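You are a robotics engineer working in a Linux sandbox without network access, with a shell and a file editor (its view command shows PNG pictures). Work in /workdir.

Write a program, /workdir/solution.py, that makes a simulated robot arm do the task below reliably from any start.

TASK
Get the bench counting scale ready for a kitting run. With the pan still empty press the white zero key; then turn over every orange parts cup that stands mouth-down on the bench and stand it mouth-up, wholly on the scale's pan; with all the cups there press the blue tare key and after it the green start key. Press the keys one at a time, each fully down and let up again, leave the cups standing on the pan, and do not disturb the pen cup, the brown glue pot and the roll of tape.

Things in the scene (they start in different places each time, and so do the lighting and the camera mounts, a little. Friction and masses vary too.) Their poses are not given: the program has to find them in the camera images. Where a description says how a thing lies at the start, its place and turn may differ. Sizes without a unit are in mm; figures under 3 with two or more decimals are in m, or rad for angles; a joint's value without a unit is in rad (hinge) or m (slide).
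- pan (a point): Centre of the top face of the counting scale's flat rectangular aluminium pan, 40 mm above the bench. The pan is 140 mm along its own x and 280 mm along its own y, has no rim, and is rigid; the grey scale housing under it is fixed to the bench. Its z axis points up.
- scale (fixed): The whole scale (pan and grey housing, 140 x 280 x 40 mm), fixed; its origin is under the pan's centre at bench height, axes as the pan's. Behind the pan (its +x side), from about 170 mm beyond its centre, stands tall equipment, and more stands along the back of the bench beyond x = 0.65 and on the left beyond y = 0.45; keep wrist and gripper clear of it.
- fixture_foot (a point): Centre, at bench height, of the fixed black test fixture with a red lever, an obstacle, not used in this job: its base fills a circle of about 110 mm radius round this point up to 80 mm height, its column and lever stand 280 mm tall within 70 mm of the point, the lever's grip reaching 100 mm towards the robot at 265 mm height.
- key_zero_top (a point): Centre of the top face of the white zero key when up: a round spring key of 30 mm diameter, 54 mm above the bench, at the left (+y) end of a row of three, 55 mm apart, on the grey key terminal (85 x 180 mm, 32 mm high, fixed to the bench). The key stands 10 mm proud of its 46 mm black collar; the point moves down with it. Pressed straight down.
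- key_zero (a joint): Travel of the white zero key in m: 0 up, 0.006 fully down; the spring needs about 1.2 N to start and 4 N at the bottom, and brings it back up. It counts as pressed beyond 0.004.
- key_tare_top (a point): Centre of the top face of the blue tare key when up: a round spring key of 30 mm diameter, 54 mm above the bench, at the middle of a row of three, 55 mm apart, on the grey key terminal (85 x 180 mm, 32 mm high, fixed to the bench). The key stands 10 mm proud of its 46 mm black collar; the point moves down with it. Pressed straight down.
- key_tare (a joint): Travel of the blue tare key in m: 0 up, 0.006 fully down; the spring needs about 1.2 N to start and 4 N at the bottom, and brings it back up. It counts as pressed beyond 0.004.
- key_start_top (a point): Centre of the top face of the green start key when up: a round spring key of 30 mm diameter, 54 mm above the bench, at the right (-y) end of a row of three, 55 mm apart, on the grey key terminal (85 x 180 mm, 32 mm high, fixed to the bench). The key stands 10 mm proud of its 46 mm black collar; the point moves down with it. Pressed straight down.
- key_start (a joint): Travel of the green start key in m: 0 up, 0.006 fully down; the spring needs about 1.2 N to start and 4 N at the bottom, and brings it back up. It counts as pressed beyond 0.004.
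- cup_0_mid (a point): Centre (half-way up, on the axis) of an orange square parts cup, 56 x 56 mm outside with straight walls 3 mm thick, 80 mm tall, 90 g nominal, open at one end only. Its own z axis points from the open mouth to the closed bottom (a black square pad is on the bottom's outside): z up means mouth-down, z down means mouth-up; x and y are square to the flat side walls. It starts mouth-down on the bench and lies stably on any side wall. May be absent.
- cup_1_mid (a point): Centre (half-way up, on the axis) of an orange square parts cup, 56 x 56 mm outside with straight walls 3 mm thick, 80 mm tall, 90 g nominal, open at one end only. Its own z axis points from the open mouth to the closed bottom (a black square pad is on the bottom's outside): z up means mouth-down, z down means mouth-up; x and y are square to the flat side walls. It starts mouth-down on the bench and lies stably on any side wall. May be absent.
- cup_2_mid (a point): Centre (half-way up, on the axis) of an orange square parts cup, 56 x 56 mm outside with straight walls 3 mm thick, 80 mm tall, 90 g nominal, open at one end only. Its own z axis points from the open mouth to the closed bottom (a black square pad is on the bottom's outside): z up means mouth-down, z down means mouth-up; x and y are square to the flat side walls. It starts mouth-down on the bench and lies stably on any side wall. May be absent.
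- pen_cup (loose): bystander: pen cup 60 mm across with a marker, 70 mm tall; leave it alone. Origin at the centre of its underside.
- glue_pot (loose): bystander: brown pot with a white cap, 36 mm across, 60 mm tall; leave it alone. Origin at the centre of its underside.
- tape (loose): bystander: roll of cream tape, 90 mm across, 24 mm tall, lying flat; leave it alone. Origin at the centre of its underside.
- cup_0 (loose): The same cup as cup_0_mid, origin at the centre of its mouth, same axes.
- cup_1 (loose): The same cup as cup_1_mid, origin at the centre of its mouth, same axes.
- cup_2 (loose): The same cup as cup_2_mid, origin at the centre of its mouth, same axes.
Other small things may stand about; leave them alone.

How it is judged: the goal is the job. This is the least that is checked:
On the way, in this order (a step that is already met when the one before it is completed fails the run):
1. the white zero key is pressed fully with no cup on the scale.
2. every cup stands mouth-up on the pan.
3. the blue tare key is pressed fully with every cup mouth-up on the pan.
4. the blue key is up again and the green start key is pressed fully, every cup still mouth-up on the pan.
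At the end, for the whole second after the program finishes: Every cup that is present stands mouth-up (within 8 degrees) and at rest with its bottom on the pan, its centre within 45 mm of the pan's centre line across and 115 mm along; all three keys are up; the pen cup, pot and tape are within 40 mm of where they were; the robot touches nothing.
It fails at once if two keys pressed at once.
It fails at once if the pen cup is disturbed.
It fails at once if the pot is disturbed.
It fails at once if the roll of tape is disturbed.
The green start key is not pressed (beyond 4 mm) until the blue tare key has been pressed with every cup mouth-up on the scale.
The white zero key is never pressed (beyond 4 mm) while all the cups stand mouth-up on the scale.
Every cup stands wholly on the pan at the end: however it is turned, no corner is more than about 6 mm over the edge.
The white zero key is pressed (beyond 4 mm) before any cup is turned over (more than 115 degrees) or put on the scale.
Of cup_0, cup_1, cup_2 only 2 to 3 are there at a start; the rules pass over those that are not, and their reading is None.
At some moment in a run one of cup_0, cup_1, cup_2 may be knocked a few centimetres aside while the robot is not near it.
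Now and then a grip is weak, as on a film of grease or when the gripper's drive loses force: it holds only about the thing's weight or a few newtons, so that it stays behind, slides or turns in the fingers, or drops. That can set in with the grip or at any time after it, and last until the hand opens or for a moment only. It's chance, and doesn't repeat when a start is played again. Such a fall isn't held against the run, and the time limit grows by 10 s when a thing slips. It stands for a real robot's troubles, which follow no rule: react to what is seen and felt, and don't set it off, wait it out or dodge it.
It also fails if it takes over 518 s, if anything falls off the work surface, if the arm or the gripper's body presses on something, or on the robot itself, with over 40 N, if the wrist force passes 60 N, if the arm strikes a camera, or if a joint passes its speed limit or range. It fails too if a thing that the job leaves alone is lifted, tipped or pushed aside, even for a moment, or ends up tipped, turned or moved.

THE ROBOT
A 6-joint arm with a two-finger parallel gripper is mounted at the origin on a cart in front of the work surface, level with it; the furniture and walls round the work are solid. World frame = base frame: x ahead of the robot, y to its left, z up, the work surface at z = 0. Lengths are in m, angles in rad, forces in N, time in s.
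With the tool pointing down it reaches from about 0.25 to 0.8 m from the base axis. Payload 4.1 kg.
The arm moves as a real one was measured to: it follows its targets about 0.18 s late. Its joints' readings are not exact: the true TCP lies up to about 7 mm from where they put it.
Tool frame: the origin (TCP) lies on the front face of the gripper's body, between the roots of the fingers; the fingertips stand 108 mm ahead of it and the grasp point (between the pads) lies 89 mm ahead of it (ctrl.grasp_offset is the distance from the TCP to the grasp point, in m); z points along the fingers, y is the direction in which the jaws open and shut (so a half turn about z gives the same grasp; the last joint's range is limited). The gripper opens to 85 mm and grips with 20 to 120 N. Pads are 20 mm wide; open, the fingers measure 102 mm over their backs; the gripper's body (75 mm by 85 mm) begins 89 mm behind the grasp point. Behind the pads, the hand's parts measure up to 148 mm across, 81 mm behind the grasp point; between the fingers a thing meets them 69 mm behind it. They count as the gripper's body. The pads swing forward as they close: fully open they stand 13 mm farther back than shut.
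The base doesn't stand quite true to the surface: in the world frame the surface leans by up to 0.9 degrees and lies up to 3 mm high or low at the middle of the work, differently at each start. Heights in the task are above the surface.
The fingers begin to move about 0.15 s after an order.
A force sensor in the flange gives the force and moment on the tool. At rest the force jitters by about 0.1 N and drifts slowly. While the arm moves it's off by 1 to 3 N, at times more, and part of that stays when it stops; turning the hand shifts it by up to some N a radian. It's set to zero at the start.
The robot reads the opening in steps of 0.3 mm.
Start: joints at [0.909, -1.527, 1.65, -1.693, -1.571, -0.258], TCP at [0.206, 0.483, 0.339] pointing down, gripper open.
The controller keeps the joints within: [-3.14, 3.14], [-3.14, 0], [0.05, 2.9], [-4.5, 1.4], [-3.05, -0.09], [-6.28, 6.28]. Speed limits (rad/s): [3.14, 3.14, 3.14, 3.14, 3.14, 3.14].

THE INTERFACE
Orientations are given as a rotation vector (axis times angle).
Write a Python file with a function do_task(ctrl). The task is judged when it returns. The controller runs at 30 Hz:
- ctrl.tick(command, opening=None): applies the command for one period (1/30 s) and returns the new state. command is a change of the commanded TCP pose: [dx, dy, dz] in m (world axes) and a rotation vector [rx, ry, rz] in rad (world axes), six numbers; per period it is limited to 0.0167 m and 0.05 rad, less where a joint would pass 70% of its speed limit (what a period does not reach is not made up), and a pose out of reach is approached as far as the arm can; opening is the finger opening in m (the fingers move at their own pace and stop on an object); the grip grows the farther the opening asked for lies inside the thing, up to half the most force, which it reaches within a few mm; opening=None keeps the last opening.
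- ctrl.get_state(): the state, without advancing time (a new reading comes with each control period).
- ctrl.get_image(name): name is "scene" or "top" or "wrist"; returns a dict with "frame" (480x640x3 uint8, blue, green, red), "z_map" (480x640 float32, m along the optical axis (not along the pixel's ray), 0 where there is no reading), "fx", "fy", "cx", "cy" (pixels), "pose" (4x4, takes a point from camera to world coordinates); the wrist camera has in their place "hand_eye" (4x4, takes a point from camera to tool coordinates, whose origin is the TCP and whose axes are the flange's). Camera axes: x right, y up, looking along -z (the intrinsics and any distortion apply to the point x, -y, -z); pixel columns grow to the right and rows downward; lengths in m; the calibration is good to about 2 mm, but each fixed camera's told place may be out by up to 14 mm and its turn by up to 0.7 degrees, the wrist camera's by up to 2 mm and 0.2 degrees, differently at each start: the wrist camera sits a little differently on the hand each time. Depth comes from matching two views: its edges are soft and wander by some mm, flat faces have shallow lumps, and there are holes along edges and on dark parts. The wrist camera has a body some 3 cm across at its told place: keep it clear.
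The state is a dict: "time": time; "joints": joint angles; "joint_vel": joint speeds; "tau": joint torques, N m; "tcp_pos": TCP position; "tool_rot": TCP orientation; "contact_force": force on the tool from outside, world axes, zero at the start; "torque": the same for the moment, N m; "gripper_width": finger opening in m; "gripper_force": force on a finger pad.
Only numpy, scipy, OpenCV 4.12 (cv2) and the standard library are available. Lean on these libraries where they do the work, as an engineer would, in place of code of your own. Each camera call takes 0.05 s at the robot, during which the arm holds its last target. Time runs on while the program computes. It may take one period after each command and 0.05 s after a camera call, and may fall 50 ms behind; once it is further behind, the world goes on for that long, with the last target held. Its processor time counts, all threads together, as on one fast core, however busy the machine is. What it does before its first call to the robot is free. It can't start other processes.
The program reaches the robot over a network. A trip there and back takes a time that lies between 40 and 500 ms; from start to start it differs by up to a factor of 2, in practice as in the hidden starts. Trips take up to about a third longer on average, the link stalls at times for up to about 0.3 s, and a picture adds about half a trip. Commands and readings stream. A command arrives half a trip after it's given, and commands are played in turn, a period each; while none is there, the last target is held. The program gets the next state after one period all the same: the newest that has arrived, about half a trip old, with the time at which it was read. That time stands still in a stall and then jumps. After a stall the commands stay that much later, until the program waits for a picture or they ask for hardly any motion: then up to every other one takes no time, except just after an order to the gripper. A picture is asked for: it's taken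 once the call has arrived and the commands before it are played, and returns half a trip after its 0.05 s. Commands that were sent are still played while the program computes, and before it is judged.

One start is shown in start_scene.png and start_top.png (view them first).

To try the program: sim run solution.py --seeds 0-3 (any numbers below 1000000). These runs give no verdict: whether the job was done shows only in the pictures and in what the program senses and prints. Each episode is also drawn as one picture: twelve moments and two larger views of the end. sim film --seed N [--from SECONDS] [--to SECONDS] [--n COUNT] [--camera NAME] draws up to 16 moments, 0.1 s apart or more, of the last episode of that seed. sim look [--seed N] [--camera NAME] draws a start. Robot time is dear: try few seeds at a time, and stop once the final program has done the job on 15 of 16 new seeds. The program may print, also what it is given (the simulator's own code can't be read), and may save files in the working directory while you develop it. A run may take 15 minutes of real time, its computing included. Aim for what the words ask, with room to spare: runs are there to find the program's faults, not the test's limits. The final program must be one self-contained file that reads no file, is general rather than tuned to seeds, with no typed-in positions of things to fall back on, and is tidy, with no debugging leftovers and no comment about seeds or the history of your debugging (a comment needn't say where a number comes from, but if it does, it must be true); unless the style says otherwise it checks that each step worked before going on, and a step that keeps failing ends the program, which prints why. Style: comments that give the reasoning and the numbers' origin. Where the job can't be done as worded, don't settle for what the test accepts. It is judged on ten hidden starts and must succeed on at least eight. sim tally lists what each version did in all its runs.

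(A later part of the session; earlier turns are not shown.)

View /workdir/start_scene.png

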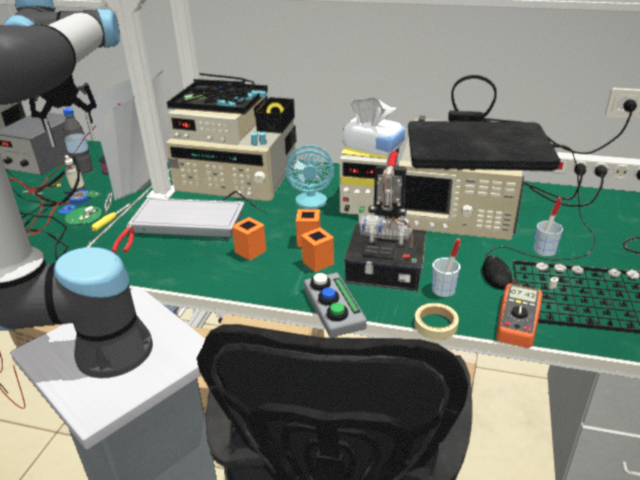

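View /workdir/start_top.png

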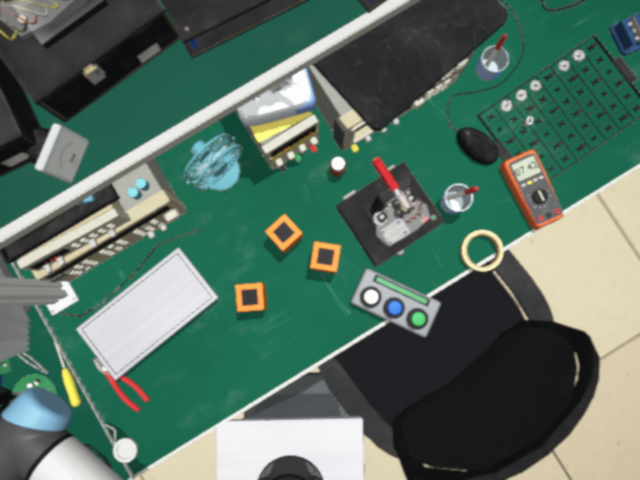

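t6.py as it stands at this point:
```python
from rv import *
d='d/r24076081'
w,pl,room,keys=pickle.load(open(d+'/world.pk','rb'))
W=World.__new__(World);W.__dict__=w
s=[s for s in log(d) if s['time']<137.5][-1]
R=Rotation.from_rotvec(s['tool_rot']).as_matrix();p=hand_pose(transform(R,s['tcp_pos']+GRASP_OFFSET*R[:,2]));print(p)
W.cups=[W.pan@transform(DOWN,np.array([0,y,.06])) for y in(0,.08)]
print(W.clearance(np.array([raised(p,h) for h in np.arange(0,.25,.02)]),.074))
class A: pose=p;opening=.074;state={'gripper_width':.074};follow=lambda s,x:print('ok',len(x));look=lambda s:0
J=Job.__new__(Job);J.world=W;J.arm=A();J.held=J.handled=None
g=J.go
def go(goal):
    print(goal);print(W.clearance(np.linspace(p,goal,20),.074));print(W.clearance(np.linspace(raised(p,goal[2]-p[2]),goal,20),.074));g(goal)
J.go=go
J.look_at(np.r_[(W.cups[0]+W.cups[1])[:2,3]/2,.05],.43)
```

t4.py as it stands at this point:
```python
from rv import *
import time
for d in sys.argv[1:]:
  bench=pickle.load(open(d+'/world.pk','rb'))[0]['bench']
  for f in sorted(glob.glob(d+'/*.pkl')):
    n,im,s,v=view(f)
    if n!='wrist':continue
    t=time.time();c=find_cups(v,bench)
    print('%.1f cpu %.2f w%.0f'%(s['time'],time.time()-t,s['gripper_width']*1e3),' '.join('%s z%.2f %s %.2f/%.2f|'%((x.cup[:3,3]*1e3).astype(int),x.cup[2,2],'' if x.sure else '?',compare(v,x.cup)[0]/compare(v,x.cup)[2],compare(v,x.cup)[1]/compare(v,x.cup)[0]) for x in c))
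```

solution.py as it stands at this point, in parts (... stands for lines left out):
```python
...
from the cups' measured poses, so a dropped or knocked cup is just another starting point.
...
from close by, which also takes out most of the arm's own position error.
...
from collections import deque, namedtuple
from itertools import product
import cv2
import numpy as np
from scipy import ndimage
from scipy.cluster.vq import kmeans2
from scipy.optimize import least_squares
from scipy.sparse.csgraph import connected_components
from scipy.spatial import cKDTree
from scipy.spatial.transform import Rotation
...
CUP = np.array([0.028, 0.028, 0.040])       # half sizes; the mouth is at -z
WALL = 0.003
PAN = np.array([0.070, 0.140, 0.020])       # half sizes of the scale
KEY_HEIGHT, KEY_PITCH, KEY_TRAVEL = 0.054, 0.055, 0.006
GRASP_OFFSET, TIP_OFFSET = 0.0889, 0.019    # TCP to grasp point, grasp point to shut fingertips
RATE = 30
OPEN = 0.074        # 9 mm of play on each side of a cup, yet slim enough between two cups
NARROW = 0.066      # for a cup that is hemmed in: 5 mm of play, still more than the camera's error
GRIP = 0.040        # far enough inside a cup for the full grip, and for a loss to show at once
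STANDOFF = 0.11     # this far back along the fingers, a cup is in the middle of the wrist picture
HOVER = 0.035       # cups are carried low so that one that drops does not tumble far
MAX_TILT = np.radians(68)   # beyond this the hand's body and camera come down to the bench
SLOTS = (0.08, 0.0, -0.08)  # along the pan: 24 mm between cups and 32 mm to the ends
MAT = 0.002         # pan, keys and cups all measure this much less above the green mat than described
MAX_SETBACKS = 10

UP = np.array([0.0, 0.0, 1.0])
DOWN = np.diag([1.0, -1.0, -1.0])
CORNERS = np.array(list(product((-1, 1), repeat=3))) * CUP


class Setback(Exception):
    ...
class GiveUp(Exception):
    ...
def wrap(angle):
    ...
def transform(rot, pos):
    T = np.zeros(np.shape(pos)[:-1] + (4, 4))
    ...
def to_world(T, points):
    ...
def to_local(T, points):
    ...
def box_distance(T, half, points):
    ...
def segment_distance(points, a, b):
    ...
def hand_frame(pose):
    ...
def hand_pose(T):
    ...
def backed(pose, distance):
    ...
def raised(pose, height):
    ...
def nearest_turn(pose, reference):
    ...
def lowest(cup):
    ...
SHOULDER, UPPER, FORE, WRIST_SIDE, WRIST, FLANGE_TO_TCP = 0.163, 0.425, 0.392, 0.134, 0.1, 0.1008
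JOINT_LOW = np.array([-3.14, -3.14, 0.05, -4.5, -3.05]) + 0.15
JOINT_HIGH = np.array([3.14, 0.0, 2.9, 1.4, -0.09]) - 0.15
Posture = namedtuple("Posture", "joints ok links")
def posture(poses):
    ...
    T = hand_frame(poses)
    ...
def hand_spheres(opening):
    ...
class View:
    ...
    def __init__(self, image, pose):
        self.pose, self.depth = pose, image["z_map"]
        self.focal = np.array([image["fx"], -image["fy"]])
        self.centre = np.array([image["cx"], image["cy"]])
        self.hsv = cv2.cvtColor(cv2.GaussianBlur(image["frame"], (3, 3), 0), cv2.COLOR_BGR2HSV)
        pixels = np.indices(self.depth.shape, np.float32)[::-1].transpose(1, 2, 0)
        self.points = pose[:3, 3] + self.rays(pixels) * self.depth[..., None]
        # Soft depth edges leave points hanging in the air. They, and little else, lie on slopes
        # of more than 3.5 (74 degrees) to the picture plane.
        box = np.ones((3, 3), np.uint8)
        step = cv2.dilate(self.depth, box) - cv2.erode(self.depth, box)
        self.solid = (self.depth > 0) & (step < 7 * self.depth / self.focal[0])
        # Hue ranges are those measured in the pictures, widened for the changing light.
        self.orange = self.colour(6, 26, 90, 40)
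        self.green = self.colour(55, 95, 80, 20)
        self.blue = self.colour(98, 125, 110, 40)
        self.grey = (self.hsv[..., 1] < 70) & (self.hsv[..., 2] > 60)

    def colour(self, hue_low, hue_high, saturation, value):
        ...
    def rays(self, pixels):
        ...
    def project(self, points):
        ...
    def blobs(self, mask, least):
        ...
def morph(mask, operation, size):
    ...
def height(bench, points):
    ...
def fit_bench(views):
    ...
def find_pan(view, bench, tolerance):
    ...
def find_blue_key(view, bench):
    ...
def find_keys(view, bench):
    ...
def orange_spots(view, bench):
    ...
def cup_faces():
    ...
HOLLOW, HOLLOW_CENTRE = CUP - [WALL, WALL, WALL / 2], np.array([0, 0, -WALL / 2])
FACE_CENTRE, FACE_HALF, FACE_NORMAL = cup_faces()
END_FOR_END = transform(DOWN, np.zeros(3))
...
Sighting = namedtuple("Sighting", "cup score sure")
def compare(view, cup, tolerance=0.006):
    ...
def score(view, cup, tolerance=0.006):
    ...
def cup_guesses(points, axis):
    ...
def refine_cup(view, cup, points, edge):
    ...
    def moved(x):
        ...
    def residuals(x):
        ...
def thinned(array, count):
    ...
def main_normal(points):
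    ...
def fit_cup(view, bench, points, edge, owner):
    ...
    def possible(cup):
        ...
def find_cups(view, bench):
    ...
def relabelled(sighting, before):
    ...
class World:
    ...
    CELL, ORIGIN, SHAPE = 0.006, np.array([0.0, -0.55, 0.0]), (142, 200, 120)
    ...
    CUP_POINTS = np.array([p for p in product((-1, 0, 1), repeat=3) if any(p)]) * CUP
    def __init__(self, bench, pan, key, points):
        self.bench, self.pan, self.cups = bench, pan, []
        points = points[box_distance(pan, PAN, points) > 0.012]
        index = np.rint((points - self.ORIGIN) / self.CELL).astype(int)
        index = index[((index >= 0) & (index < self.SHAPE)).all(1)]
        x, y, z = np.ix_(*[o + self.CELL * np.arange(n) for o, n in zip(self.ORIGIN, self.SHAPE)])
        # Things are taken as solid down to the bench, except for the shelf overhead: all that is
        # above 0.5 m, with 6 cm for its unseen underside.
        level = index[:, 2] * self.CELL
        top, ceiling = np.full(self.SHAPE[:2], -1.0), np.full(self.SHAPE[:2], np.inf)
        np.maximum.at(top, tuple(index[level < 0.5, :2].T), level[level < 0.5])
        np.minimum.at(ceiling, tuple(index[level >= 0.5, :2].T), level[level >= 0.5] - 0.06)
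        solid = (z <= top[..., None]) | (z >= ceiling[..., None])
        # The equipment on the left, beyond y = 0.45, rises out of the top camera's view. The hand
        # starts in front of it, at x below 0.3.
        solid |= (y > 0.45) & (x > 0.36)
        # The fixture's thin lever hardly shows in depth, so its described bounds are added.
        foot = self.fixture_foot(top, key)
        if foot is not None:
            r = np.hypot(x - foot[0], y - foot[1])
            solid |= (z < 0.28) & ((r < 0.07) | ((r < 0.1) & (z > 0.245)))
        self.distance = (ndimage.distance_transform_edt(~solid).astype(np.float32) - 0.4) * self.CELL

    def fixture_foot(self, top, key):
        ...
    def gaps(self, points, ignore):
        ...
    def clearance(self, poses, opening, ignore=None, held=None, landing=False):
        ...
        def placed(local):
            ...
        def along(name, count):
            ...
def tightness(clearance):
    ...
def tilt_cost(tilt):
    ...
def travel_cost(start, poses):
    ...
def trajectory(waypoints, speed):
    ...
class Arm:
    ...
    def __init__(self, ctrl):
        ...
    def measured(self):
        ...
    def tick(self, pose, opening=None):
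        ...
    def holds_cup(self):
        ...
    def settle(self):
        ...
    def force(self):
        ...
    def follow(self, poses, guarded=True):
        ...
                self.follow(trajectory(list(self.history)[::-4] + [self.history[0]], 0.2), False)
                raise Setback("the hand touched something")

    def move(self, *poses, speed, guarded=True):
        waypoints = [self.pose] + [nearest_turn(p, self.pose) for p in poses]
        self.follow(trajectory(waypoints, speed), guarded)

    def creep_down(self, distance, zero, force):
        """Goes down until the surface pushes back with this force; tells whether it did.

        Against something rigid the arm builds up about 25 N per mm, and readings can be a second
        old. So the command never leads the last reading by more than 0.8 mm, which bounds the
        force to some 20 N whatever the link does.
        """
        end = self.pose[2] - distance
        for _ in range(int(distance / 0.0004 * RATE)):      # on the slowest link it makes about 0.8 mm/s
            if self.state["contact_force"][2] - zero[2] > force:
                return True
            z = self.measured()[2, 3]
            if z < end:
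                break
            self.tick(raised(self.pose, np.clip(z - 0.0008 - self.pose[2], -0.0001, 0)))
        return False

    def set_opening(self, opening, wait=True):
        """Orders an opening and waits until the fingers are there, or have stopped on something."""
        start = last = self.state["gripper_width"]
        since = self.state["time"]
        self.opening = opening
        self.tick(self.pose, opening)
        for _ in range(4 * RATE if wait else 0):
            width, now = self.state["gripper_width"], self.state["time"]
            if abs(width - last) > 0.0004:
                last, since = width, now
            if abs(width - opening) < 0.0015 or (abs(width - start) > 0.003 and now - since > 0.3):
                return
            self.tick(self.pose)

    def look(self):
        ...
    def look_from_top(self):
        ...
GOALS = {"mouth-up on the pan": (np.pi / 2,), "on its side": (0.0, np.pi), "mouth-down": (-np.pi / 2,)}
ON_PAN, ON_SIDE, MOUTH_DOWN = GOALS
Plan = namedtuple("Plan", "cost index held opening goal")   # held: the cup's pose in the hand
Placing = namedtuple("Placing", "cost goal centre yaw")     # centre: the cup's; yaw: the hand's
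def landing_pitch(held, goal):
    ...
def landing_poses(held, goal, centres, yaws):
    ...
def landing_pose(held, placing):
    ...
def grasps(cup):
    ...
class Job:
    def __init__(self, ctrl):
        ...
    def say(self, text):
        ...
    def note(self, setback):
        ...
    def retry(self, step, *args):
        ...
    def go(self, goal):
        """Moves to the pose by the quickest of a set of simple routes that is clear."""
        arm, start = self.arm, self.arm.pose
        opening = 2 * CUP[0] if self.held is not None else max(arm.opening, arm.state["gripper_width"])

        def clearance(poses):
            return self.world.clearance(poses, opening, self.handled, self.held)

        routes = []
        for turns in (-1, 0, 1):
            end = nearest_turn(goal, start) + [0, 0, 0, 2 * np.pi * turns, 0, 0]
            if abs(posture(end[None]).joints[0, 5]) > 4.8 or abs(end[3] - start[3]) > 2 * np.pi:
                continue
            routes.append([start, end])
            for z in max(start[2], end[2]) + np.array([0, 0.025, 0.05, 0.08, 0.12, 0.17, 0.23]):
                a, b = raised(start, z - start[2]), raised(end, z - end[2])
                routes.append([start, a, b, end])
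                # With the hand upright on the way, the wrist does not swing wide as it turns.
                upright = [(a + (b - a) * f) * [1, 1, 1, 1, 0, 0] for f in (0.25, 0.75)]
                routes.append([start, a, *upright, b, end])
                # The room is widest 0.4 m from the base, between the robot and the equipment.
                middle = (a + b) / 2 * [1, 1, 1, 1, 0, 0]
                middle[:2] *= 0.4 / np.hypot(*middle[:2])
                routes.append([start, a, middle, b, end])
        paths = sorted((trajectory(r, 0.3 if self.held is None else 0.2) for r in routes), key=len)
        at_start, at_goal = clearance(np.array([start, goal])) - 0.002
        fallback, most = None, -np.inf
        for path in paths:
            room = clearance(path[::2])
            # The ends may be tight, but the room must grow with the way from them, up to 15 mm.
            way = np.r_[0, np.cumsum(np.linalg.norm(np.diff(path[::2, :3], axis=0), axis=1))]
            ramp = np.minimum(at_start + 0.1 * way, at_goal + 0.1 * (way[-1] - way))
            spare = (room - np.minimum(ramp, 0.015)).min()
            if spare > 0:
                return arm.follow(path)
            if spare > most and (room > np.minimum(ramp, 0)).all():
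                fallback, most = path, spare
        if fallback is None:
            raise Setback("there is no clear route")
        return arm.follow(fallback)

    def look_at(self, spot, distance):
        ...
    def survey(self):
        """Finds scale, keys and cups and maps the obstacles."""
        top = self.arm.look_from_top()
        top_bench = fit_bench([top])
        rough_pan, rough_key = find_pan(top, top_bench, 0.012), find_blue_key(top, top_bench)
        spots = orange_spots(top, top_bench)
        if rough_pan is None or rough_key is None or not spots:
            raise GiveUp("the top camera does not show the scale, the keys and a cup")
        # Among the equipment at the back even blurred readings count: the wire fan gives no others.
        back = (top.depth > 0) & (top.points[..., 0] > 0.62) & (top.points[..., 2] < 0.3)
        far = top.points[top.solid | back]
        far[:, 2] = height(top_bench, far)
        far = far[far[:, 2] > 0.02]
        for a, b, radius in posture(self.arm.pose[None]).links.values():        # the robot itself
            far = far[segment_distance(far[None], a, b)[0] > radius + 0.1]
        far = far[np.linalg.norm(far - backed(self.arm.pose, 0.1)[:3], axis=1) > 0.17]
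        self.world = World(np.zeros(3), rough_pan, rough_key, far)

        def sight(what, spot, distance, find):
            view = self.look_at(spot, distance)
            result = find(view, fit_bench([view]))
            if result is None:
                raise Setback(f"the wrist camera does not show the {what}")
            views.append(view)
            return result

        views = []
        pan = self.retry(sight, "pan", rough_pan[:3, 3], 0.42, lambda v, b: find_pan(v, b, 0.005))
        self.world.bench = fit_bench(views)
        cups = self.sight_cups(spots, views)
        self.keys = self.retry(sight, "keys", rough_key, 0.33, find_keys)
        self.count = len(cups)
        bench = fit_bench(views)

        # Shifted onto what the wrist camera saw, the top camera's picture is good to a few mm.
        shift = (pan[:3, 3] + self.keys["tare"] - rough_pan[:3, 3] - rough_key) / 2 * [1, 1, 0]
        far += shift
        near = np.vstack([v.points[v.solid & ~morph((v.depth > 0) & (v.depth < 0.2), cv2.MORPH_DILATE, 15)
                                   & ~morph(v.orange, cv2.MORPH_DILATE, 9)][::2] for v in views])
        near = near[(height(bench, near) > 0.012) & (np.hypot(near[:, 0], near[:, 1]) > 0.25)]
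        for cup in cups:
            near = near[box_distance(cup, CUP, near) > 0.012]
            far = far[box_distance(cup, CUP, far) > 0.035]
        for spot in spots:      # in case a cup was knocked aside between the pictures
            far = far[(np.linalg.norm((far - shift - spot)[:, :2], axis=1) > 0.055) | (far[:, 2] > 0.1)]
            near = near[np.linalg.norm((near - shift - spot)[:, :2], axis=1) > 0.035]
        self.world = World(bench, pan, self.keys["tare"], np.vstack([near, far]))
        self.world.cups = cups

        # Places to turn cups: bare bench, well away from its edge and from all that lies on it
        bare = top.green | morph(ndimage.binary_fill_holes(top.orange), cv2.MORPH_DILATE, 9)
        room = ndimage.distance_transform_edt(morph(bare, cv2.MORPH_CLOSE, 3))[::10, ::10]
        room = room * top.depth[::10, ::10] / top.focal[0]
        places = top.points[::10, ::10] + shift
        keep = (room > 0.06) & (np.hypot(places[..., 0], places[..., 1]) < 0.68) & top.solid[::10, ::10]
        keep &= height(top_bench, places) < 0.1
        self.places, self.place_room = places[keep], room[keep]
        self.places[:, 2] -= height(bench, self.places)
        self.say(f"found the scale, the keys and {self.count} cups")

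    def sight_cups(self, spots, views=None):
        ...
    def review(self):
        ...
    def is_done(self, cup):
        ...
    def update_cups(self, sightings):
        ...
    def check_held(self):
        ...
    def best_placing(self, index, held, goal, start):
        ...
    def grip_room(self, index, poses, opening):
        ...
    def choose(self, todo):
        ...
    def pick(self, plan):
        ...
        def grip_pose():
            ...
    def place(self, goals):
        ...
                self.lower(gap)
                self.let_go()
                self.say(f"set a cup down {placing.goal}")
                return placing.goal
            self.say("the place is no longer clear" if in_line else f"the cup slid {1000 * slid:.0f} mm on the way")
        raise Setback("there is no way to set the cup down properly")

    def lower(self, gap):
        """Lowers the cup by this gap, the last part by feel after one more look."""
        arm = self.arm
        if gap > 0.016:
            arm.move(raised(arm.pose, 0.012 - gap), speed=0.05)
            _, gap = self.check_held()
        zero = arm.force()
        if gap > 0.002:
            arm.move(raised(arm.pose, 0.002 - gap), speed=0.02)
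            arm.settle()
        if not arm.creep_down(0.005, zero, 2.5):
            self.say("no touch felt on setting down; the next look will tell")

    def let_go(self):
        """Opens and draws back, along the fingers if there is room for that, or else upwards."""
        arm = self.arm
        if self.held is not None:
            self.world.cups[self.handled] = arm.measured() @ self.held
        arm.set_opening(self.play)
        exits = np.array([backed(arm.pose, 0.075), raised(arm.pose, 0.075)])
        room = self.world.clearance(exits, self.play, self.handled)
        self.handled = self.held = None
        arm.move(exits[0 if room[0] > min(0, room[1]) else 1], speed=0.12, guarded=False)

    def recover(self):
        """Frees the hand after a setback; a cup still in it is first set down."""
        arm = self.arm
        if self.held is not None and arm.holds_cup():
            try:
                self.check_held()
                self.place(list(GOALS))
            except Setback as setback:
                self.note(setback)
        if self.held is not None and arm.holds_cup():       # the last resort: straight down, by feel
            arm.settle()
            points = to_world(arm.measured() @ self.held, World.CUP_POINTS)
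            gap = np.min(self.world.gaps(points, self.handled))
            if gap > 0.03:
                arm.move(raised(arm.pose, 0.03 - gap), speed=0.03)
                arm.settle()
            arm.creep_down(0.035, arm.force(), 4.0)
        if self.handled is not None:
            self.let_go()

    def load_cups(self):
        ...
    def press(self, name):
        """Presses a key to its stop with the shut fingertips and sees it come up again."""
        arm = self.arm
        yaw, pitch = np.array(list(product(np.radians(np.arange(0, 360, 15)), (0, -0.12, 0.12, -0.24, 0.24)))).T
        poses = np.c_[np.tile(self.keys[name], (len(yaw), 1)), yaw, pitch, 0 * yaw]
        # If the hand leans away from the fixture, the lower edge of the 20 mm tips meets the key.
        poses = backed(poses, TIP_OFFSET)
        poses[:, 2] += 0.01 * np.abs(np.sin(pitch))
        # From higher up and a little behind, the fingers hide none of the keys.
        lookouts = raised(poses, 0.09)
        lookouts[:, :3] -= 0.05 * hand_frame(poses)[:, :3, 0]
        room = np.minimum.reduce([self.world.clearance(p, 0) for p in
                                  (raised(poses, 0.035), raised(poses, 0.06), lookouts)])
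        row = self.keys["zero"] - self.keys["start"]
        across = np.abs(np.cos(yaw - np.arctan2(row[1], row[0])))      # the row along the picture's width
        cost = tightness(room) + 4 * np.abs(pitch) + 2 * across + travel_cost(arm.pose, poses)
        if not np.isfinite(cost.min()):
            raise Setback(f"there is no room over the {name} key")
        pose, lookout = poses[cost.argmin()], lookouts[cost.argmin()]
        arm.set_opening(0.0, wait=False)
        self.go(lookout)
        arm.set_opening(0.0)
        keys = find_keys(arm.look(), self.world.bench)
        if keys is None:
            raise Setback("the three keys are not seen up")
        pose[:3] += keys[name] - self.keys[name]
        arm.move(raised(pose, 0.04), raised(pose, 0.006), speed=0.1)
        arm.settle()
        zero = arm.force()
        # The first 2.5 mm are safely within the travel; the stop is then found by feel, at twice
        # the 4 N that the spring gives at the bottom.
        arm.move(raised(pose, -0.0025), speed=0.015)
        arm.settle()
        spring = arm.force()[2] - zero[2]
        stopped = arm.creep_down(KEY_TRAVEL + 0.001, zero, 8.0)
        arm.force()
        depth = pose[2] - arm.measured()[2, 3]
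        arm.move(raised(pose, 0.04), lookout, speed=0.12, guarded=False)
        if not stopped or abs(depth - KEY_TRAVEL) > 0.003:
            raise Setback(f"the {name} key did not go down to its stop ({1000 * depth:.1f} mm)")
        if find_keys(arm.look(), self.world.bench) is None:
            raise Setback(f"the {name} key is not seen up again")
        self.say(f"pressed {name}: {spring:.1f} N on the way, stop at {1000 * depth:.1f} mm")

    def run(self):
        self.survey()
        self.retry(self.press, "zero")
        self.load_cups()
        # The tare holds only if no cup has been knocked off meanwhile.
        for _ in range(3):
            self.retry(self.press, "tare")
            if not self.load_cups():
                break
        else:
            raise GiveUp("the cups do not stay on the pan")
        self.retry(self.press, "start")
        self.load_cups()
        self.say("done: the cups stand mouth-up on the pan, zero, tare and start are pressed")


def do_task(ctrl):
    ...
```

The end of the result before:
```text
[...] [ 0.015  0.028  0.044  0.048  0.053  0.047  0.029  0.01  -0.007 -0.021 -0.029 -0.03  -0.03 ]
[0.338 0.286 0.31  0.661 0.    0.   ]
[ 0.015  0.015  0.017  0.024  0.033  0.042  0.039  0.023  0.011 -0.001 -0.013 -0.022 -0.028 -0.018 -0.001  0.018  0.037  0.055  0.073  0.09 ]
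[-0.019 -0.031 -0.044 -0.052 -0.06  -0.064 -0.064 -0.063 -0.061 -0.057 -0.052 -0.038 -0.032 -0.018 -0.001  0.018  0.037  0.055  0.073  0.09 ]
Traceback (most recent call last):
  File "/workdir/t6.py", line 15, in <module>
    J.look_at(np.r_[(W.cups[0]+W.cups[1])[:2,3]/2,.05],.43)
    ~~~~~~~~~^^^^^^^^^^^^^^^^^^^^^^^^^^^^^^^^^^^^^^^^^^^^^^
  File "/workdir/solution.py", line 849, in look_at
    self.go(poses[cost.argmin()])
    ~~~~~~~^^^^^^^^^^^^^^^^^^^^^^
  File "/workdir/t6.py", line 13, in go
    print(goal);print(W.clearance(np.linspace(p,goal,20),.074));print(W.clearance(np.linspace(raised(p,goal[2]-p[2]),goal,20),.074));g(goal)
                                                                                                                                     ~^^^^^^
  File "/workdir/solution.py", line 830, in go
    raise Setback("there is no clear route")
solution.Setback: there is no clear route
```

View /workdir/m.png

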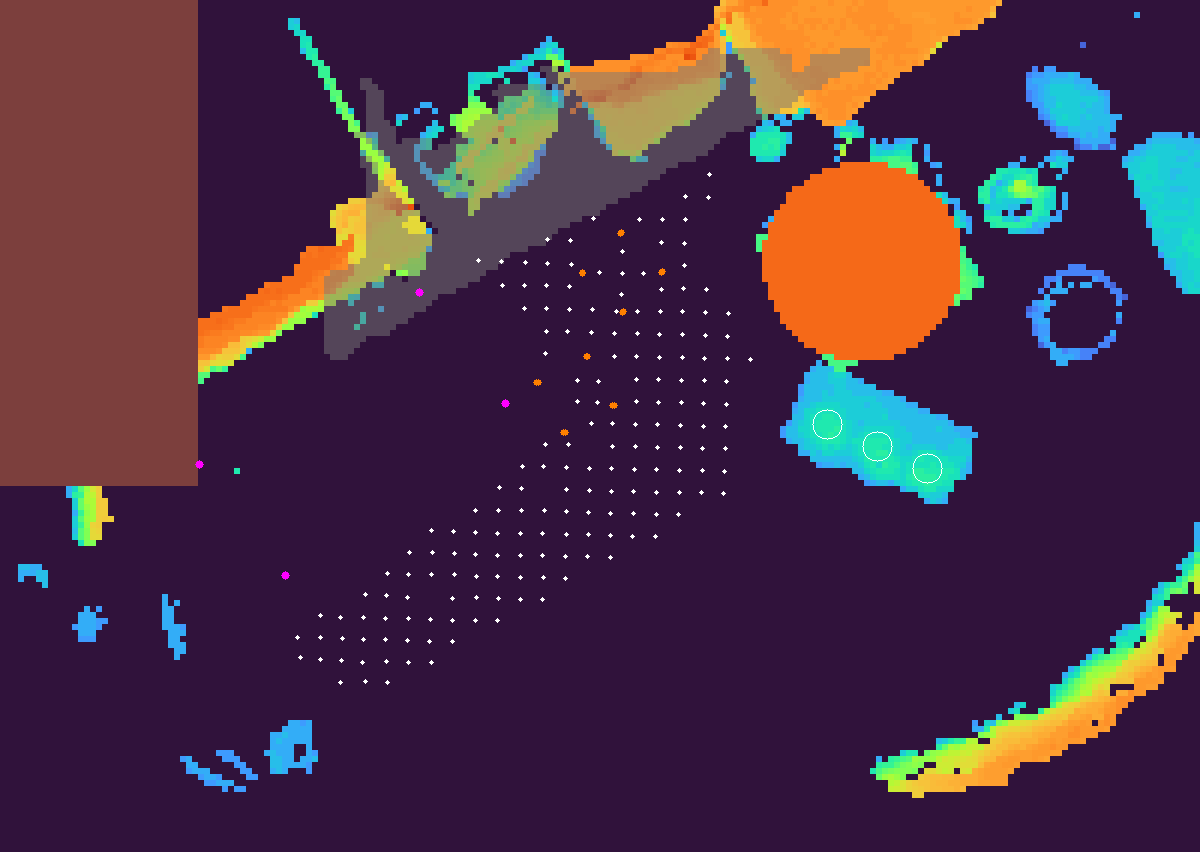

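```bash
cd /workdir; python3 - <<'E'
exec(open('ed.py').read())
rep('''        self.orange = self.colour(6, 26, 90, 40)
''','''        # Overexposed, orange bleaches to a pale yellow.
        self.orange = self.colour(6, 26, 90, 40) | self.colour(10, 33, 40, 245)
''')
between("        routes = []\n","        at_start, at_goal",'''        routes, detours = [], []
        rng = np.random.default_rng(0)
        for turns in (-1, 0, 1):
            end = nearest_turn(goal, start) + [0, 0, 0, 2 * np.pi * turns, 0, 0]
            if abs(posture(end[None]).joints[0, 5]) > 4.8 or abs(end[3] - start[3]) > 2 * np.pi:
                continue
            routes.append([start, end])
            low, high = sorted((start[2], end[2]))
            # Crossing below the higher end keeps the wrist under the shelf.
            for z in np.r_[np.arange(low, high, 0.04), high + np.array([0, 0.025, 0.05, 0.08, 0.12, 0.17])]:
                a, b = raised(start, z - start[2]), raised(end, z - end[2])
                routes.append([start, a, b, end])
                # With the hand upright on the way, the wrist does not swing wide as it turns.
                upright = [(a + (b - a) * f) * [1, 1, 1, 1, 0, 0] for f in (0.25, 0.75)]
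                routes.append([start, a, *upright, b, end])
                # The room is widest 0.4 m from the base, between the robot and the equipment.
                middle = (a + b) / 2 * [1, 1, 1, 1, 0, 0]
                middle[:2] *= 0.4 / np.hypot(*middle[:2])
                routes.append([start, a, middle, b, end])
            for _ in range(60):
                a, b = (raised(p, rng.uniform(0, 0.1)) for p in (start, end))
                middle = a + (b - a) * rng.uniform(size=6) + rng.normal(0, [0.07, 0.07, 0.04, 0.3, 0.3, 0])
                detours.append([start, a, middle, b, end])
        speed = 0.3 if self.held is None else 0.2
        paths = (path for group in (routes, detours)
                 for path in sorted((trajectory(route, speed) for route in group), key=len))
''')
rep('''        points = points[box_distance(pan, PAN, points) > 0.012]
''','''        # The scale has its own box, and whatever shows just above its empty pan is noise.
        points = points[box_distance(pan, PAN + [0, 0, 0.1], points) > 0.012]
''')
rep('''        for cup in cups:
            near = near[''','''        _, cell_of, counts = np.unique(np.rint(near / World.CELL) @ [1, 1e3, 1e6],
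                                       return_inverse=True, return_counts=True)
        near = near[counts[cell_of] > 2]        # stray readings come singly
        for cup in cups:
            near = near[''')
between("        # The first 2.5 mm are safely","    def run(self)",'''        # The key's seen height may be out by 3 mm, so only the first 2 mm are pressed outright.
        # The stop is found by feel, at twice the 4 N that the spring gives at the bottom.
        arm.move(raised(pose, -0.002), speed=0.015)
        stopped = arm.creep_down(KEY_TRAVEL + 0.004, zero, 8.0)
        arm.force()
        depth = pose[2] - arm.measured()[2, 3]
        # Half-way up again a key still pushes back; anything rigid would have let go.
        arm.move(raised(arm.pose, KEY_TRAVEL / 2), speed=0.015, guarded=False)
        arm.settle()
        spring = arm.force()[2] - zero[2]
        arm.move(raised(pose, 0.04), lookout, speed=0.12, guarded=False)
        if not stopped or not 0.8 < spring < 6:
            raise Setback(f"the {name} key did not go down to its stop against a spring")
        if find_keys(arm.look(), self.world.bench) is None:
            raise Setback(f"the {name} key is not seen up again")
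        self.say(f"pressed {name}: stop at {1000 * depth:.1f} mm, {spring:.1f} N half-way up")

''')
save()
E
python3 t6.py | tail -1; python3 rv.py d/r24076123 log 37 42 4; OMP_NUM_THREADS=1 python3 t4.py d/r24076081 | head -30
```

```text
ok 79
37.01 [ 0.447 -0.049  0.105] [-0.165 -0.981  5.577] 0.0 73.9
37.15 [ 0.451 -0.041  0.099] [-0.286 -1.242  5.269] 0.0 73.9
37.28 [ 0.453 -0.037  0.096] [-0.151 -1.033  4.601] 0.0 73.9
37.42 [ 0.454 -0.036  0.095] [-0.202 -0.991  4.642] 0.0 73.9
37.54 [ 0.454 -0.035  0.095] [-0.407 -1.083  4.753] 0.0 73.9
37.68 [ 0.454 -0.035  0.095] [-0.261 -1.131  5.152] 0.0 73.9
37.82 [ 0.454 -0.035  0.095] [-0.257 -1.223  4.875] 0.0 73.9
37.94 [ 0.454 -0.035  0.095] [-0.31  -1.287  4.854] 0.0 73.9
38.08 [ 0.454 -0.035  0.095] [-0.256 -1.075  5.034] 0.0 73.9
38.22 [ 0.454 -0.035  0.095] [-0.214 -0.975  4.996] 0.0 71.6
38.35 [ 0.454 -0.035  0.095] [-1.425 -1.078 10.409] 63.7 54.4
38.48 [ 0.454 -0.035  0.095] [-0.701 -0.949  9.824] 63.8 54.4
38.62 [ 0.454 -0.035  0.095] [ 0.08  -1.025  5.989] 25.8 55.4
38.74 [ 0.454 -0.035  0.095] [ 0.205 -0.96   6.108] 24.1 55.4
38.88 [ 0.454 -0.035  0.095] [ 0.071 -1.022  6.122] 24.1 55.4
39.84 [ 0.454 -0.035  0.095] [ 0.02  -1.032  6.122] 24.1 55.4
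39.98 [ 0.454 -0.035  0.095] [ 0.207 -1.014  6.324] 24.1 55.4
40.12 [ 0.454 -0.035  0.095] [ 0.128 -1.274  6.074] 24.1 55.4
40.25 [ 0.454 -0.035  0.095] [ 0.096 -0.879  6.204] 24.1 55.4
40.38 [ 0.454 -0.035  0.095] [ 0.159 -0.861  6.01 ] 24.1 55.4
40.52 [ 0.454 -0.035  0.095] [-0.112 -0.919  3.814] 24.0 55.4
40.64 [ 0.454 -0.035  0.097] [ 0.218 -0.61   3.259] 23.7 55.4
40.78 [ 0.454 -0.035  0.105] [ 0.091 -0.525  2.86 ] 71.2 54.1
40.91 [ 0.454 -0.035  0.115] [ 0.175 -0.545  3.625] 71.2 54.1
41.05 [ 0.454 -0.035  0.124] [ 0.509 -0.314  3.614] 71.2 54.1
41.18 [ 0.454 -0.035  0.128] [ 0.101 -0.507  3.308] 71.2 54.1
41.32 [ 0.454 -0.035  0.129] [ 0.076 -0.893  3.393] 71.2 54.1
3.1 cpu 0.13 w86 [574  21  35] z1.00  0.77/0.05| [453  67  36] z1.00  0.93/0.03|
5.9 cpu 0.09 w86 [454  71  38] z1.00  0.83/0.07| [576  24  37] z1.00  0.93/0.02|
8.1 cpu 0.22 w86 [575  25  38] z1.00  0.60/0.04|
11.7 cpu 0.04 w86 
15.1 cpu 0.89 w0 [456  68  39] z1.00  0.61/0.04|
24.6 cpu 0.79 w0 [457  68  39] z1.00  0.61/0.04|
27.4 cpu 0.56 w0 [455  70  38] z1.00  0.89/0.04| [577  24  36] z1.00  0.89/0.03|
31.1 cpu 0.37 w74 [452  67  35] z1.00  0.95/0.01| [573  21  35] z1.00  0.46/0.02|
35.2 cpu 0.09 w55 [452  67  36] z1.00  0.88/0.01|
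37.2 cpu 0.51 w55 [452  67  71] z1.00  0.88/0.01|
41.3 cpu 0.25 w55 [576  25  40] z1.00  0.82/0.02| [424  11  61] z-0.00  0.88/0.00|
43.3 cpu 0.57 w55 [576  25  40] z1.00  0.70/0.02| [424  11  42] z-0.00  0.88/0.01|
52.5 cpu 0.15 w74 [574  20  35] z1.00  0.95/0.02| [421   5  23] z-0.02  0.95/0.01|
56.8 cpu 0.59 w55 [422   7  24] z-0.01  0.92/0.05|
57.8 cpu 0.53 w55 [422   7  24] z-0.01  0.94/0.06|
63.3 cpu 0.25 w74 [443 -29  24] z-0.02 ? 0.95/0.00| [576  25  36] z1.00  0.88/0.04|
66.2 cpu 0.23 w74 [574  23  35] z1.00  0.94/0.04| [441 -30  23] z-0.03  0.96/0.01|
73.3 cpu 0.41 w54 [442 -29  23] z-0.01  0.86/0.06|
75.5 cpu 0.44 w54 [441 -31  58] z-0.02  0.91/0.01| [574  23  35] z1.00  0.42/0.03|
80.0 cpu 0.04 w54 [365 357 117] z-1.00  0.85/0.06|
81.9 cpu 0.04 w54 [365 357  95] z-1.00  0.87/0.02|
91.2 cpu 0.21 w74 [368 357  83] z-1.00  0.92/0.03| [575  23  35] z1.00  0.91/0.05|
94.8 cpu 0.67 w74 [575  19  37] z1.00  0.97/0.01|
99.1 cpu 0.52 w55 [575  18  38] z1.00  0.97/0.02|
101.3 cpu 1.69 w55 [575  18  73] z1.00  0.94/0.03|
106.8 cpu 0.28 w55 [424 -10  60] z0.00  0.92/0.01|
108.9 cpu 0.22 w55 [424 -10  37] z0.00  0.97/0.01|
117.5 cpu 0.83 w74 [428  -6  28] z0.02  0.98/0.01|
121.9 cpu 0.09 w55 [429  -6  28] z0.02  0.90/0.01|
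123.9 cpu 0.39 w55 [428  -6  62] z0.02  0.91/0.01|
```

```bash
cd /workdir; python3 - <<'E'
exec(open('ed.py').read())
between("    def creep_down(","    def set_opening",'''    def creep_down(self, distance, zero, force, lead):
        """Goes down until the surface pushes back with this force; tells whether it did.

        Against something rigid the arm builds up about 25 N per mm, and readings can be a second
        old. So the command never gets farther than lead ahead of the last reading, which bounds
        the force whatever the link does.
        """
        end = self.pose[2] - distance
        for _ in range(int((2 * distance / lead + 2) * RATE)):
            if self.state["contact_force"][2] - zero[2] > force:
                return True
            z = self.measured()[2, 3]
            if z < end:
                break
            self.tick(raised(self.pose, np.clip(z - lead - self.pose[2], -lead / 8, 0)))
        return False

''')
between("    def lower(self","    def let_go",'''    def lower(self, gap):
        """Lowers the cup by this gap: the last 15 mm by feel, since it may slide at any time."""
        arm = self.arm
        if gap > 0.02:
            arm.move(raised(arm.pose, 0.015 - gap), speed=0.05)
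            _, gap = self.check_held()
        if not arm.creep_down(max(gap, 0) + 0.003, arm.force(), 3.0, CUP_LEAD):
            self.say("no touch felt on setting down; the next look will tell")
        arm.tick(raised(arm.pose, CUP_LEAD / 2))        # eases the load before the fingers open

''')
rep("arm.creep_down(0.035, arm.force(), 4.0)","arm.creep_down(0.035, arm.force(), 4.0, CUP_LEAD)")
rep("zero, 8.0)","zero, 8.0, KEY_LEAD)")
rep("MAX_SETBACKS = 10\n","KEY_LEAD, CUP_LEAD = 0.0008, 0.0013     # moving by feel, these allow at most about 20 and 33 N\nMAX_SETBACKS = 10\n")
save()
E
cat solution.py tail.py > dev.py; time sim run dev.py --seeds 7-14 > o2.txt; grep -v "held slid [01]\..*F [56]\|plan cup\|set a cup" o2.txt
```

```text
seed 7: ran (207.87 s, 4.78 s of it while the program computed)
  peaks (forces smoothed over 0.04 s; joint_speed as a share of its limit): {'wrist_N': 20.3, 'joint_speed': 0.42}
  printed:
    REC d/r5429c1
       8.5 s  found the scale, the keys and 2 cups
      23.8 s  pressed zero: stop at 7.1 mm, 2.5 N half-way up
      26.6 s    review [ -89 -195   18]/-1.00 [ -97 -309   17]/-1.00
      36.9 s      held slid 2.3 gap -0.3 F 63 w 55.1 [ 0.46  0.08  0.04 -0.36 -0.6   0.01]
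      66.3 s      held slid 2.7 gap -0.3 F 61 w 54.8 [ 0.32  0.08  0.03  1.8   0.77 -0.01]
      86.3 s    review [-54  88  62]/1.00 [ -98 -310   16]/-1.00
      96.1 s      held slid 4.2 gap 0.9 F 63 w 54.8 [ 0.33  0.33  0.08  0.58 -0.26 -0.01]
      98.2 s      held slid 3.0 gap 35.0 F 63 w 54.8 [ 0.33  0.33  0.12  0.58 -0.26 -0.01]
     100.1 s      held slid 3.8 gap 34.0 F 63 w 54.8 [ 0.38  0.36  0.12  0.61 -0.26  0.  ]
     102.0 s      held slid 6.1 gap 15.1 F 63 w 54.8 [ 0.38  0.36  0.1   0.61 -0.26  0.  ]
     112.7 s    review [ 0 82 63]/1.00 [ -98 -309   16]/-1.00
     120.4 s      held slid 2.1 gap -0.3 F 63 w 54.8 [ 0.52 -0.02  0.04 -0.41 -0.79  0.02]
     167.6 s    review [ 0 80 62]/1.00 [-1  2 61]/1.00
     183.4 s  pressed tare: stop at 7.2 mm, 2.5 N half-way up
     186.8 s    review [-1 80 62]/1.00 [-2  2 61]/1.00
     202.2 s  pressed start: stop at 6.8 mm, 2.6 N half-way up
     205.8 s    review [-1 80 62]/1.00 [-1  2 61]/1.00
     205.8 s  done: the cups stand mouth-up on the pan, zero, tare and start are pressed
seed 8: ran (295.1 s, 12.53 s of it while the program computed)
  peaks (forces smoothed over 0.04 s; joint_speed as a share of its limit): {'wrist_N': 41.7, 'joint_speed': 0.42}
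  printed:
    REC d/re20e0d
       9.6 s  found the scale, the keys and 3 cups
      26.2 s  pressed zero: stop at 5.9 mm, 2.6 N half-way up
      29.4 s    review [-178 -216   21]/-1.00 [-114 -192   21]/-1.00 [ -30 -256   20]/-1.00
      72.0 s      held slid 3.0 gap -0.2 F 6 w 55.7 [0.32 0.07 0.03 1.04 0.8  0.02]
      74.6 s      held slid 35.6 gap -0.1 F 6 w 55.4 [0.32 0.07 0.06 1.04 0.8  0.02]
      77.8 s  no touch felt on setting down; the next look will tell
      79.7 s  setback: the cup slid 36 mm as it was lifted
      81.9 s    review [-198  -87   10]/0.00 [-179 -217   20]/-1.00 [ -31 -257   19]/-1.00
     119.9 s    review [ 2 81 63]/1.00 [ -33 -257   19]/-1.00 [-178 -217   21]/-1.00
     187.3 s    review [ 2 80 62]/1.00 [-1  0 62]/1.00 [ -33 -258   19]/-1.00
     196.5 s      held slid 2.3 gap -0.0 F 63 w 54.8 [ 0.55  0.05  0.04 -0.42 -0.77 -0.01]
     251.3 s    review [ 1  0 61]/1.00 [ 1 80 62]/1.00 [ -2 -79  60]/1.00
     268.0 s  pressed tare: stop at 5.9 mm, 2.4 N half-way up
     271.7 s    review [ 0 -1 61]/1.00 [ 1 79 62]/1.00 [ -5 -81  61]/1.00
     288.7 s  pressed start: stop at 5.8 mm, 2.6 N half-way up
     292.5 s    review [-1  1 61]/1.00 [ 0 79 61]/1.00 [ -5 -80  61]/1.00
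     292.5 s  done: the cups stand mouth-up on the pan, zero, tare and start are pressed
seed 9: ran (238.36 s, 9.82 s of it while the program computed)
  peaks (forces smoothed over 0.04 s; joint_speed as a share of its limit): {'wrist_N': 30.62, 'joint_speed': 0.41}
  printed:
    REC d/r7a6066
       8.8 s  found the scale, the keys and 3 cups
      23.6 s  pressed zero: stop at 6.3 mm, 2.3 N half-way up
      26.3 s    review [-235 -266   22]/-1.00 [-147 -222   22]/-1.00 [-103 -329   20]/-1.00
      62.4 s      held slid 3.6 gap -0.1 F 62 w 54.8 [0.28 0.18 0.03 1.86 0.79 0.03]
      85.4 s    review [ 2 80 64]/1.00 [-119 -262   20]/-1.00 [-233 -266   23]/-1.00
     100.2 s      held slid 97.9 gap 32.7 F 63 w 54.8 [ 0.3   0.14  0.06  1.86 -0.77 -0.  ]
     113.5 s  the cup lies otherwise than thought
     121.4 s      held slid 3.3 gap -0.2 F 62 w 54.8 [0.3  0.13 0.03 1.9  0.8  0.01]
     142.0 s    review [ 3 79 63]/1.00 [ 3 -1 62]/1.00 [-238 -267   21]/-1.00
     151.2 s      held slid 3.3 gap 1.2 F 64 w 54.4 [ 0.41 -0.07  0.04  2.15  0.96  0.02]
     178.5 s      held slid 2.9 gap 34.7 F 63 w 54.8 [ 0.42 -0.    0.06  1.49  0.79  0.03]
     182.8 s      held slid 2.7 gap 31.6 F 63 w 54.8 [ 0.48  0.23  0.11  2.26 -0.79  0.  ]
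     185.4 s      held slid 2.2 gap 14.0 F 63 w 54.8 [ 0.48  0.23  0.09  2.26 -0.79  0.  ]
     197.9 s    review [ -3 -82  60]/1.00 [-1  0 61]/1.00 [ 0 77 62]/1.00
     213.5 s  pressed tare: stop at 6.4 mm, 2.5 N half-way up
     216.9 s    review [ -2 -81  60]/1.00 [ 0  0 61]/1.00 [ 0 77 62]/1.00
     232.5 s  pressed start: stop at 6.1 mm, 2.8 N half-way up
     236.0 s    review [ -3 -82  60]/1.00 [-1 -2 61]/1.00 [-1 77 62]/1.00
     236.0 s  done: the cups stand mouth-up on the pan, zero, tare and start are pressed
seed 10: ran (229.26 s, 11.31 s of it while the program computed)
  peaks (forces smoothed over 0.04 s; joint_speed as a share of its limit): {'wrist_N': 25.63, 'joint_speed': 0.42}
  printed:
    REC d/r1cf308
      12.4 s  found the scale, the keys and 3 cups
      24.5 s  pressed zero: stop at 3.5 mm, 2.6 N half-way up
      27.0 s    review [ -62 -202   19]/-1.00 [  40 -243   17]/-1.00 [ -83 -289   17]/-1.00
      35.3 s      held slid 2.1 gap 0.2 F 63 w 55.1 [ 0.47  0.05  0.04 -0.87 -0.59 -0.01]
      63.1 s      held slid 6.5 gap 0.0 F 17 w 55.7 [0.37 0.02 0.03 1.35 0.61 0.04]
      65.3 s      held slid 3.9 gap 31.9 F 71 w 54.4 [0.37 0.02 0.06 1.35 0.61 0.04]
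      69.5 s      held slid 0.5 gap 29.7 F 71 w 54.4 [ 0.39  0.33  0.12  2.07 -0.92  0.  ]
      71.4 s      held slid 0.6 gap 15.3 F 71 w 54.4 [ 0.39  0.33  0.1   2.07 -0.92  0.  ]
      83.1 s    review [ 3 83 63]/1.00 [ -84 -291   17]/-1.00 [  38 -244   16]/-1.00
     116.5 s      held slid 2.4 gap -0.3 F 62 w 55.1 [ 0.4   0.    0.03  0.87 -0.79  0.03]
     138.4 s    review [ 2 81 63]/1.00 [ 1 -1 62]/1.00 [  37 -245   16]/-1.00
     146.7 s      held slid 2.6 gap 0.3 F 16 w 55.7 [ 0.58  0.07  0.04 -0.27 -0.79  0.01]
     148.9 s      held slid 3.4 gap 32.9 F 71 w 54.8 [ 0.58  0.07  0.07 -0.27 -0.79  0.01]
     153.9 s      held slid 0.4 gap 32.2 F 71 w 54.8 [ 0.44 -0.01  0.06  1.29  0.72 -0.  ]
     155.8 s      held slid 0.4 gap 14.8 F 71 w 54.8 [ 0.44 -0.01  0.04  1.29  0.72 -0.  ]
     172.1 s      held slid 2.1 gap -0.3 F 62 w 55.1 [ 0.44 -0.    0.03  1.27 -0.79  0.03]
     194.4 s    review [-2  0 61]/1.00 [ 1 79 62]/1.00 [ -3 -82  59]/1.00
     207.2 s  pressed tare: stop at 3.6 mm, 2.6 N half-way up
     210.5 s    review [-3  0 61]/1.00 [ 1 79 62]/1.00 [ -3 -81  60]/1.00
     223.5 s  pressed start: stop at 3.6 mm, 2.5 N half-way up
     227.1 s    review [-3  0 61]/1.00 [-1 80 62]/1.00 [ -5 -81  60]/1.00
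     227.1 s  done: the cups stand mouth-up on the pan, zero, tare and start are pressed
seed 11: ran (215.08 s, 7.83 s of it while the program computed)
  peaks (forces smoothed over 0.04 s; joint_speed as a share of its limit): {'wrist_N': 35.42, 'joint_speed': 0.42}
  printed:
    REC d/rf60cbc
      13.9 s  found the scale, the keys and 2 cups
      31.2 s  pressed zero: stop at 6.3 mm, 2.5 N half-way up
      34.4 s    review [-141 -349   22]/-1.00 [ -96 -292   22]/-1.00
      95.9 s    review [ 1 79 62]/1.00 [-144 -350   21]/-1.00
     101.2 s  the cup lies otherwise than thought
     112.4 s      held slid 2.1 gap -0.6 F 63 w 54.8 [ 0.49 -0.08  0.03 -0.65 -0.79 -0.01]
     169.6 s    review [ 0  0 61]/1.00 [-3 78 61]/1.00
     187.3 s  pressed tare: stop at 6.4 mm, 2.4 N half-way up
     191.1 s    review [-1 -2 61]/1.00 [-3 77 61]/1.00
     208.7 s  pressed start: stop at 6.2 mm, 2.3 N half-way up
     212.6 s    review [-2 -2 61]/1.00 [ 1 77 61]/1.00
     212.6 s  done: the cups stand mouth-up on the pan, zero, tare and start are pressed
seed 12: ran (228.45 s, 8.45 s of it while the program computed)
  peaks (forces smoothed over 0.04 s; joint_speed as a share of its limit): {'wrist_N': 32.2, 'joint_speed': 0.42}
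  printed:
    REC d/r5cc45d
       8.0 s  found the scale, the keys and 3 cups
      23.1 s  pressed zero: stop at 8.0 mm, 2.4 N half-way up
      25.5 s    review [  -4 -304   23]/-1.00 [ -69 -202   23]/-1.00 [ -85 -302   23]/-1.00
      59.5 s      held slid 2.1 gap -0.2 F 62 w 54.8 [0.33 0.04 0.02 1.69 0.8  0.  ]
      79.1 s    review [ 2 81 63]/1.00 [ -87 -302   22]/-1.00 [  -5 -304   22]/-1.00
      86.5 s      held slid 0.8 gap -0.8 F 18 w 55.7 [ 0.5  -0.07  0.04  0.63 -0.61 -0.  ]
      88.5 s      held slid 3.3 gap 32.2 F 71 w 54.8 [ 0.5  -0.07  0.08  0.63 -0.61 -0.  ]
      92.8 s      held slid 0.4 gap 36.9 F 72 w 54.8 [0.33 0.02 0.06 1.69 0.93 0.  ]
      94.9 s      held slid 0.5 gap 15.0 F 72 w 54.8 [0.33 0.02 0.04 1.69 0.93 0.  ]
     133.9 s    review [ 2 81 62]/1.00 [  -6 -304   22]/-1.00 [ 1  2 62]/1.00
     188.8 s    review [ 0  2 61]/1.00 [  0 -79  62]/1.00 [ 2 79 61]/1.00
     204.3 s  pressed tare: stop at 8.2 mm, 2.4 N half-way up
     207.4 s    review [-1  2 61]/1.00 [  1 -79  62]/1.00 [ 2 80 61]/1.00
     222.8 s  pressed start: stop at 7.3 mm, 2.3 N half-way up
     226.2 s    review [ 0  3 61]/1.00 [  0 -79  61]/1.00 [ 2 80 61]/1.00
     226.2 s  done: the cups stand mouth-up on the pan, zero, tare and start are pressed
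seed 13: ran (200.82 s, 4.72 s of it while the program computed)
  peaks (forces smoothed over 0.04 s; joint_speed as a share of its limit): {'wrist_N': 20.36, 'joint_speed': 0.42}
  printed:
    REC d/rd9802d
       9.7 s  found the scale, the keys and 2 cups
      26.9 s  pressed zero: stop at 6.4 mm, 2.3 N half-way up
      30.0 s    review [-200 -311   18]/-1.00 [-132 -240   19]/-1.00
      67.6 s      held slid 2.0 gap -0.0 F 62 w 54.8 [0.3  0.13 0.03 1.72 0.77 0.02]
      90.9 s    review [ 4 81 63]/1.00 [-162 -265   18]/-1.00
     131.6 s      held slid 6.0 gap -0.2 F 62 w 54.4 [0.36 0.02 0.03 1.72 0.6  0.02]
     155.7 s    review [ 0 -2 61]/1.00 [ 1 78 62]/1.00
     172.9 s  pressed tare: stop at 6.2 mm, 2.7 N half-way up
     176.9 s    review [-2 -3 61]/1.00 [ 1 78 62]/1.00
     194.4 s  pressed start: stop at 6.3 mm, 2.2 N half-way up
     198.4 s    review [-1 -2 61]/1.00 [-1 78 62]/1.00
     198.4 s  done: the cups stand mouth-up on the pan, zero, tare and start are pressed
seed 14: ran (115.7 s, 14.79 s of it while the program computed)
  peaks (forces smoothed over 0.04 s; joint_speed as a share of its limit): {'wrist_N': 18.44, 'joint_speed': 0.42}
  printed:
    REC d/r16db26
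      12.5 s  found the scale, the keys and 3 cups
      28.1 s  pressed zero: stop at 7.0 mm, 2.5 N half-way up
      30.7 s    review [  64 -235   23]/-1.00 [ -76 -184   22]/-1.00 [-128 -285   22]/-1.00
      34.9 s  setback: the cup is not where it was
      39.1 s    review [  64 -235   23]/-1.00 [ -76 -184   22]/-1.00 [-126 -284   22]/-1.00
      43.1 s  setback: the cup is not where it was
      47.2 s    review [  64 -235   23]/-1.00 [ -76 -184   22]/-1.00 [-126 -285   22]/-1.00
      51.2 s  setback: the cup is not where it was
      55.6 s    review [ -90 -164   22]/-1.00 [  64 -235   23]/-1.00 [-126 -285   22]/-1.00
      59.2 s  setback: the cup is not where it was
      63.5 s    review [  64 -235   23]/-1.00 [ -90 -165   22]/-1.00 [-127 -285   22]/-1.00
      67.3 s  setback: the cup is not where it was
      71.1 s    review [  65 -235   23]/-1.00 [ -90 -164   22]/-1.00 [-126 -285   22]/-1.00
      75.0 s  setback: the cup is not where it was
      78.9 s    review [  64 -235   23]/-1.00 [ -90 -164   22]/-1.00 [-127 -285   22]/-1.00
      82.6 s  setback: the cup is not where it was
      86.4 s    review [  64 -235   23]/-1.00 [ -90 -165   22]/-1.00 [-126 -285   22]/-1.00
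      90.1 s  setback: the cup is not where it was
      94.0 s    review [  64 -235   23]/-1.00 [ -90 -165   22]/-1.00 [-127 -285   22]/-1.00
      97.6 s  setback: the cup is not where it was
     101.5 s    review [  65 -235   23]/-1.00 [ -90 -165   22]/-1.00 [-126 -285   22]/-1.00
     105.3 s  setback: the cup is not where it was
     109.0 s    review [  64 -235   23]/-1.00 [ -90 -165   22]/-1.00 [-126 -285   22]/-1.00
     112.9 s  setback: the cup is not where it was
     112.9 s  stopped: too many setbacks, the last being: the cup is not where it was
seed 7 drawn, picture: /workdir/pics/film_16_7.png
seed 8 drawn, picture: /workdir/pics/film_16_8.png
seed 9 drawn, picture: /workdir/pics/film_16_9.png
seed 10 drawn, picture: /workdir/pics/film_16_10.png
seed 11 drawn, picture: /workdir/pics/film_16_11.png
seed 12 drawn, picture: /workdir/pics/film_16_12.png
seed 13 drawn, picture: /workdir/pics/film_16_13.png
seed 14 drawn, picture: /workdir/pics/film_16_14.png
8 run

real	13m29.880s
user	0m0.028s
sys	0m0.023s
```

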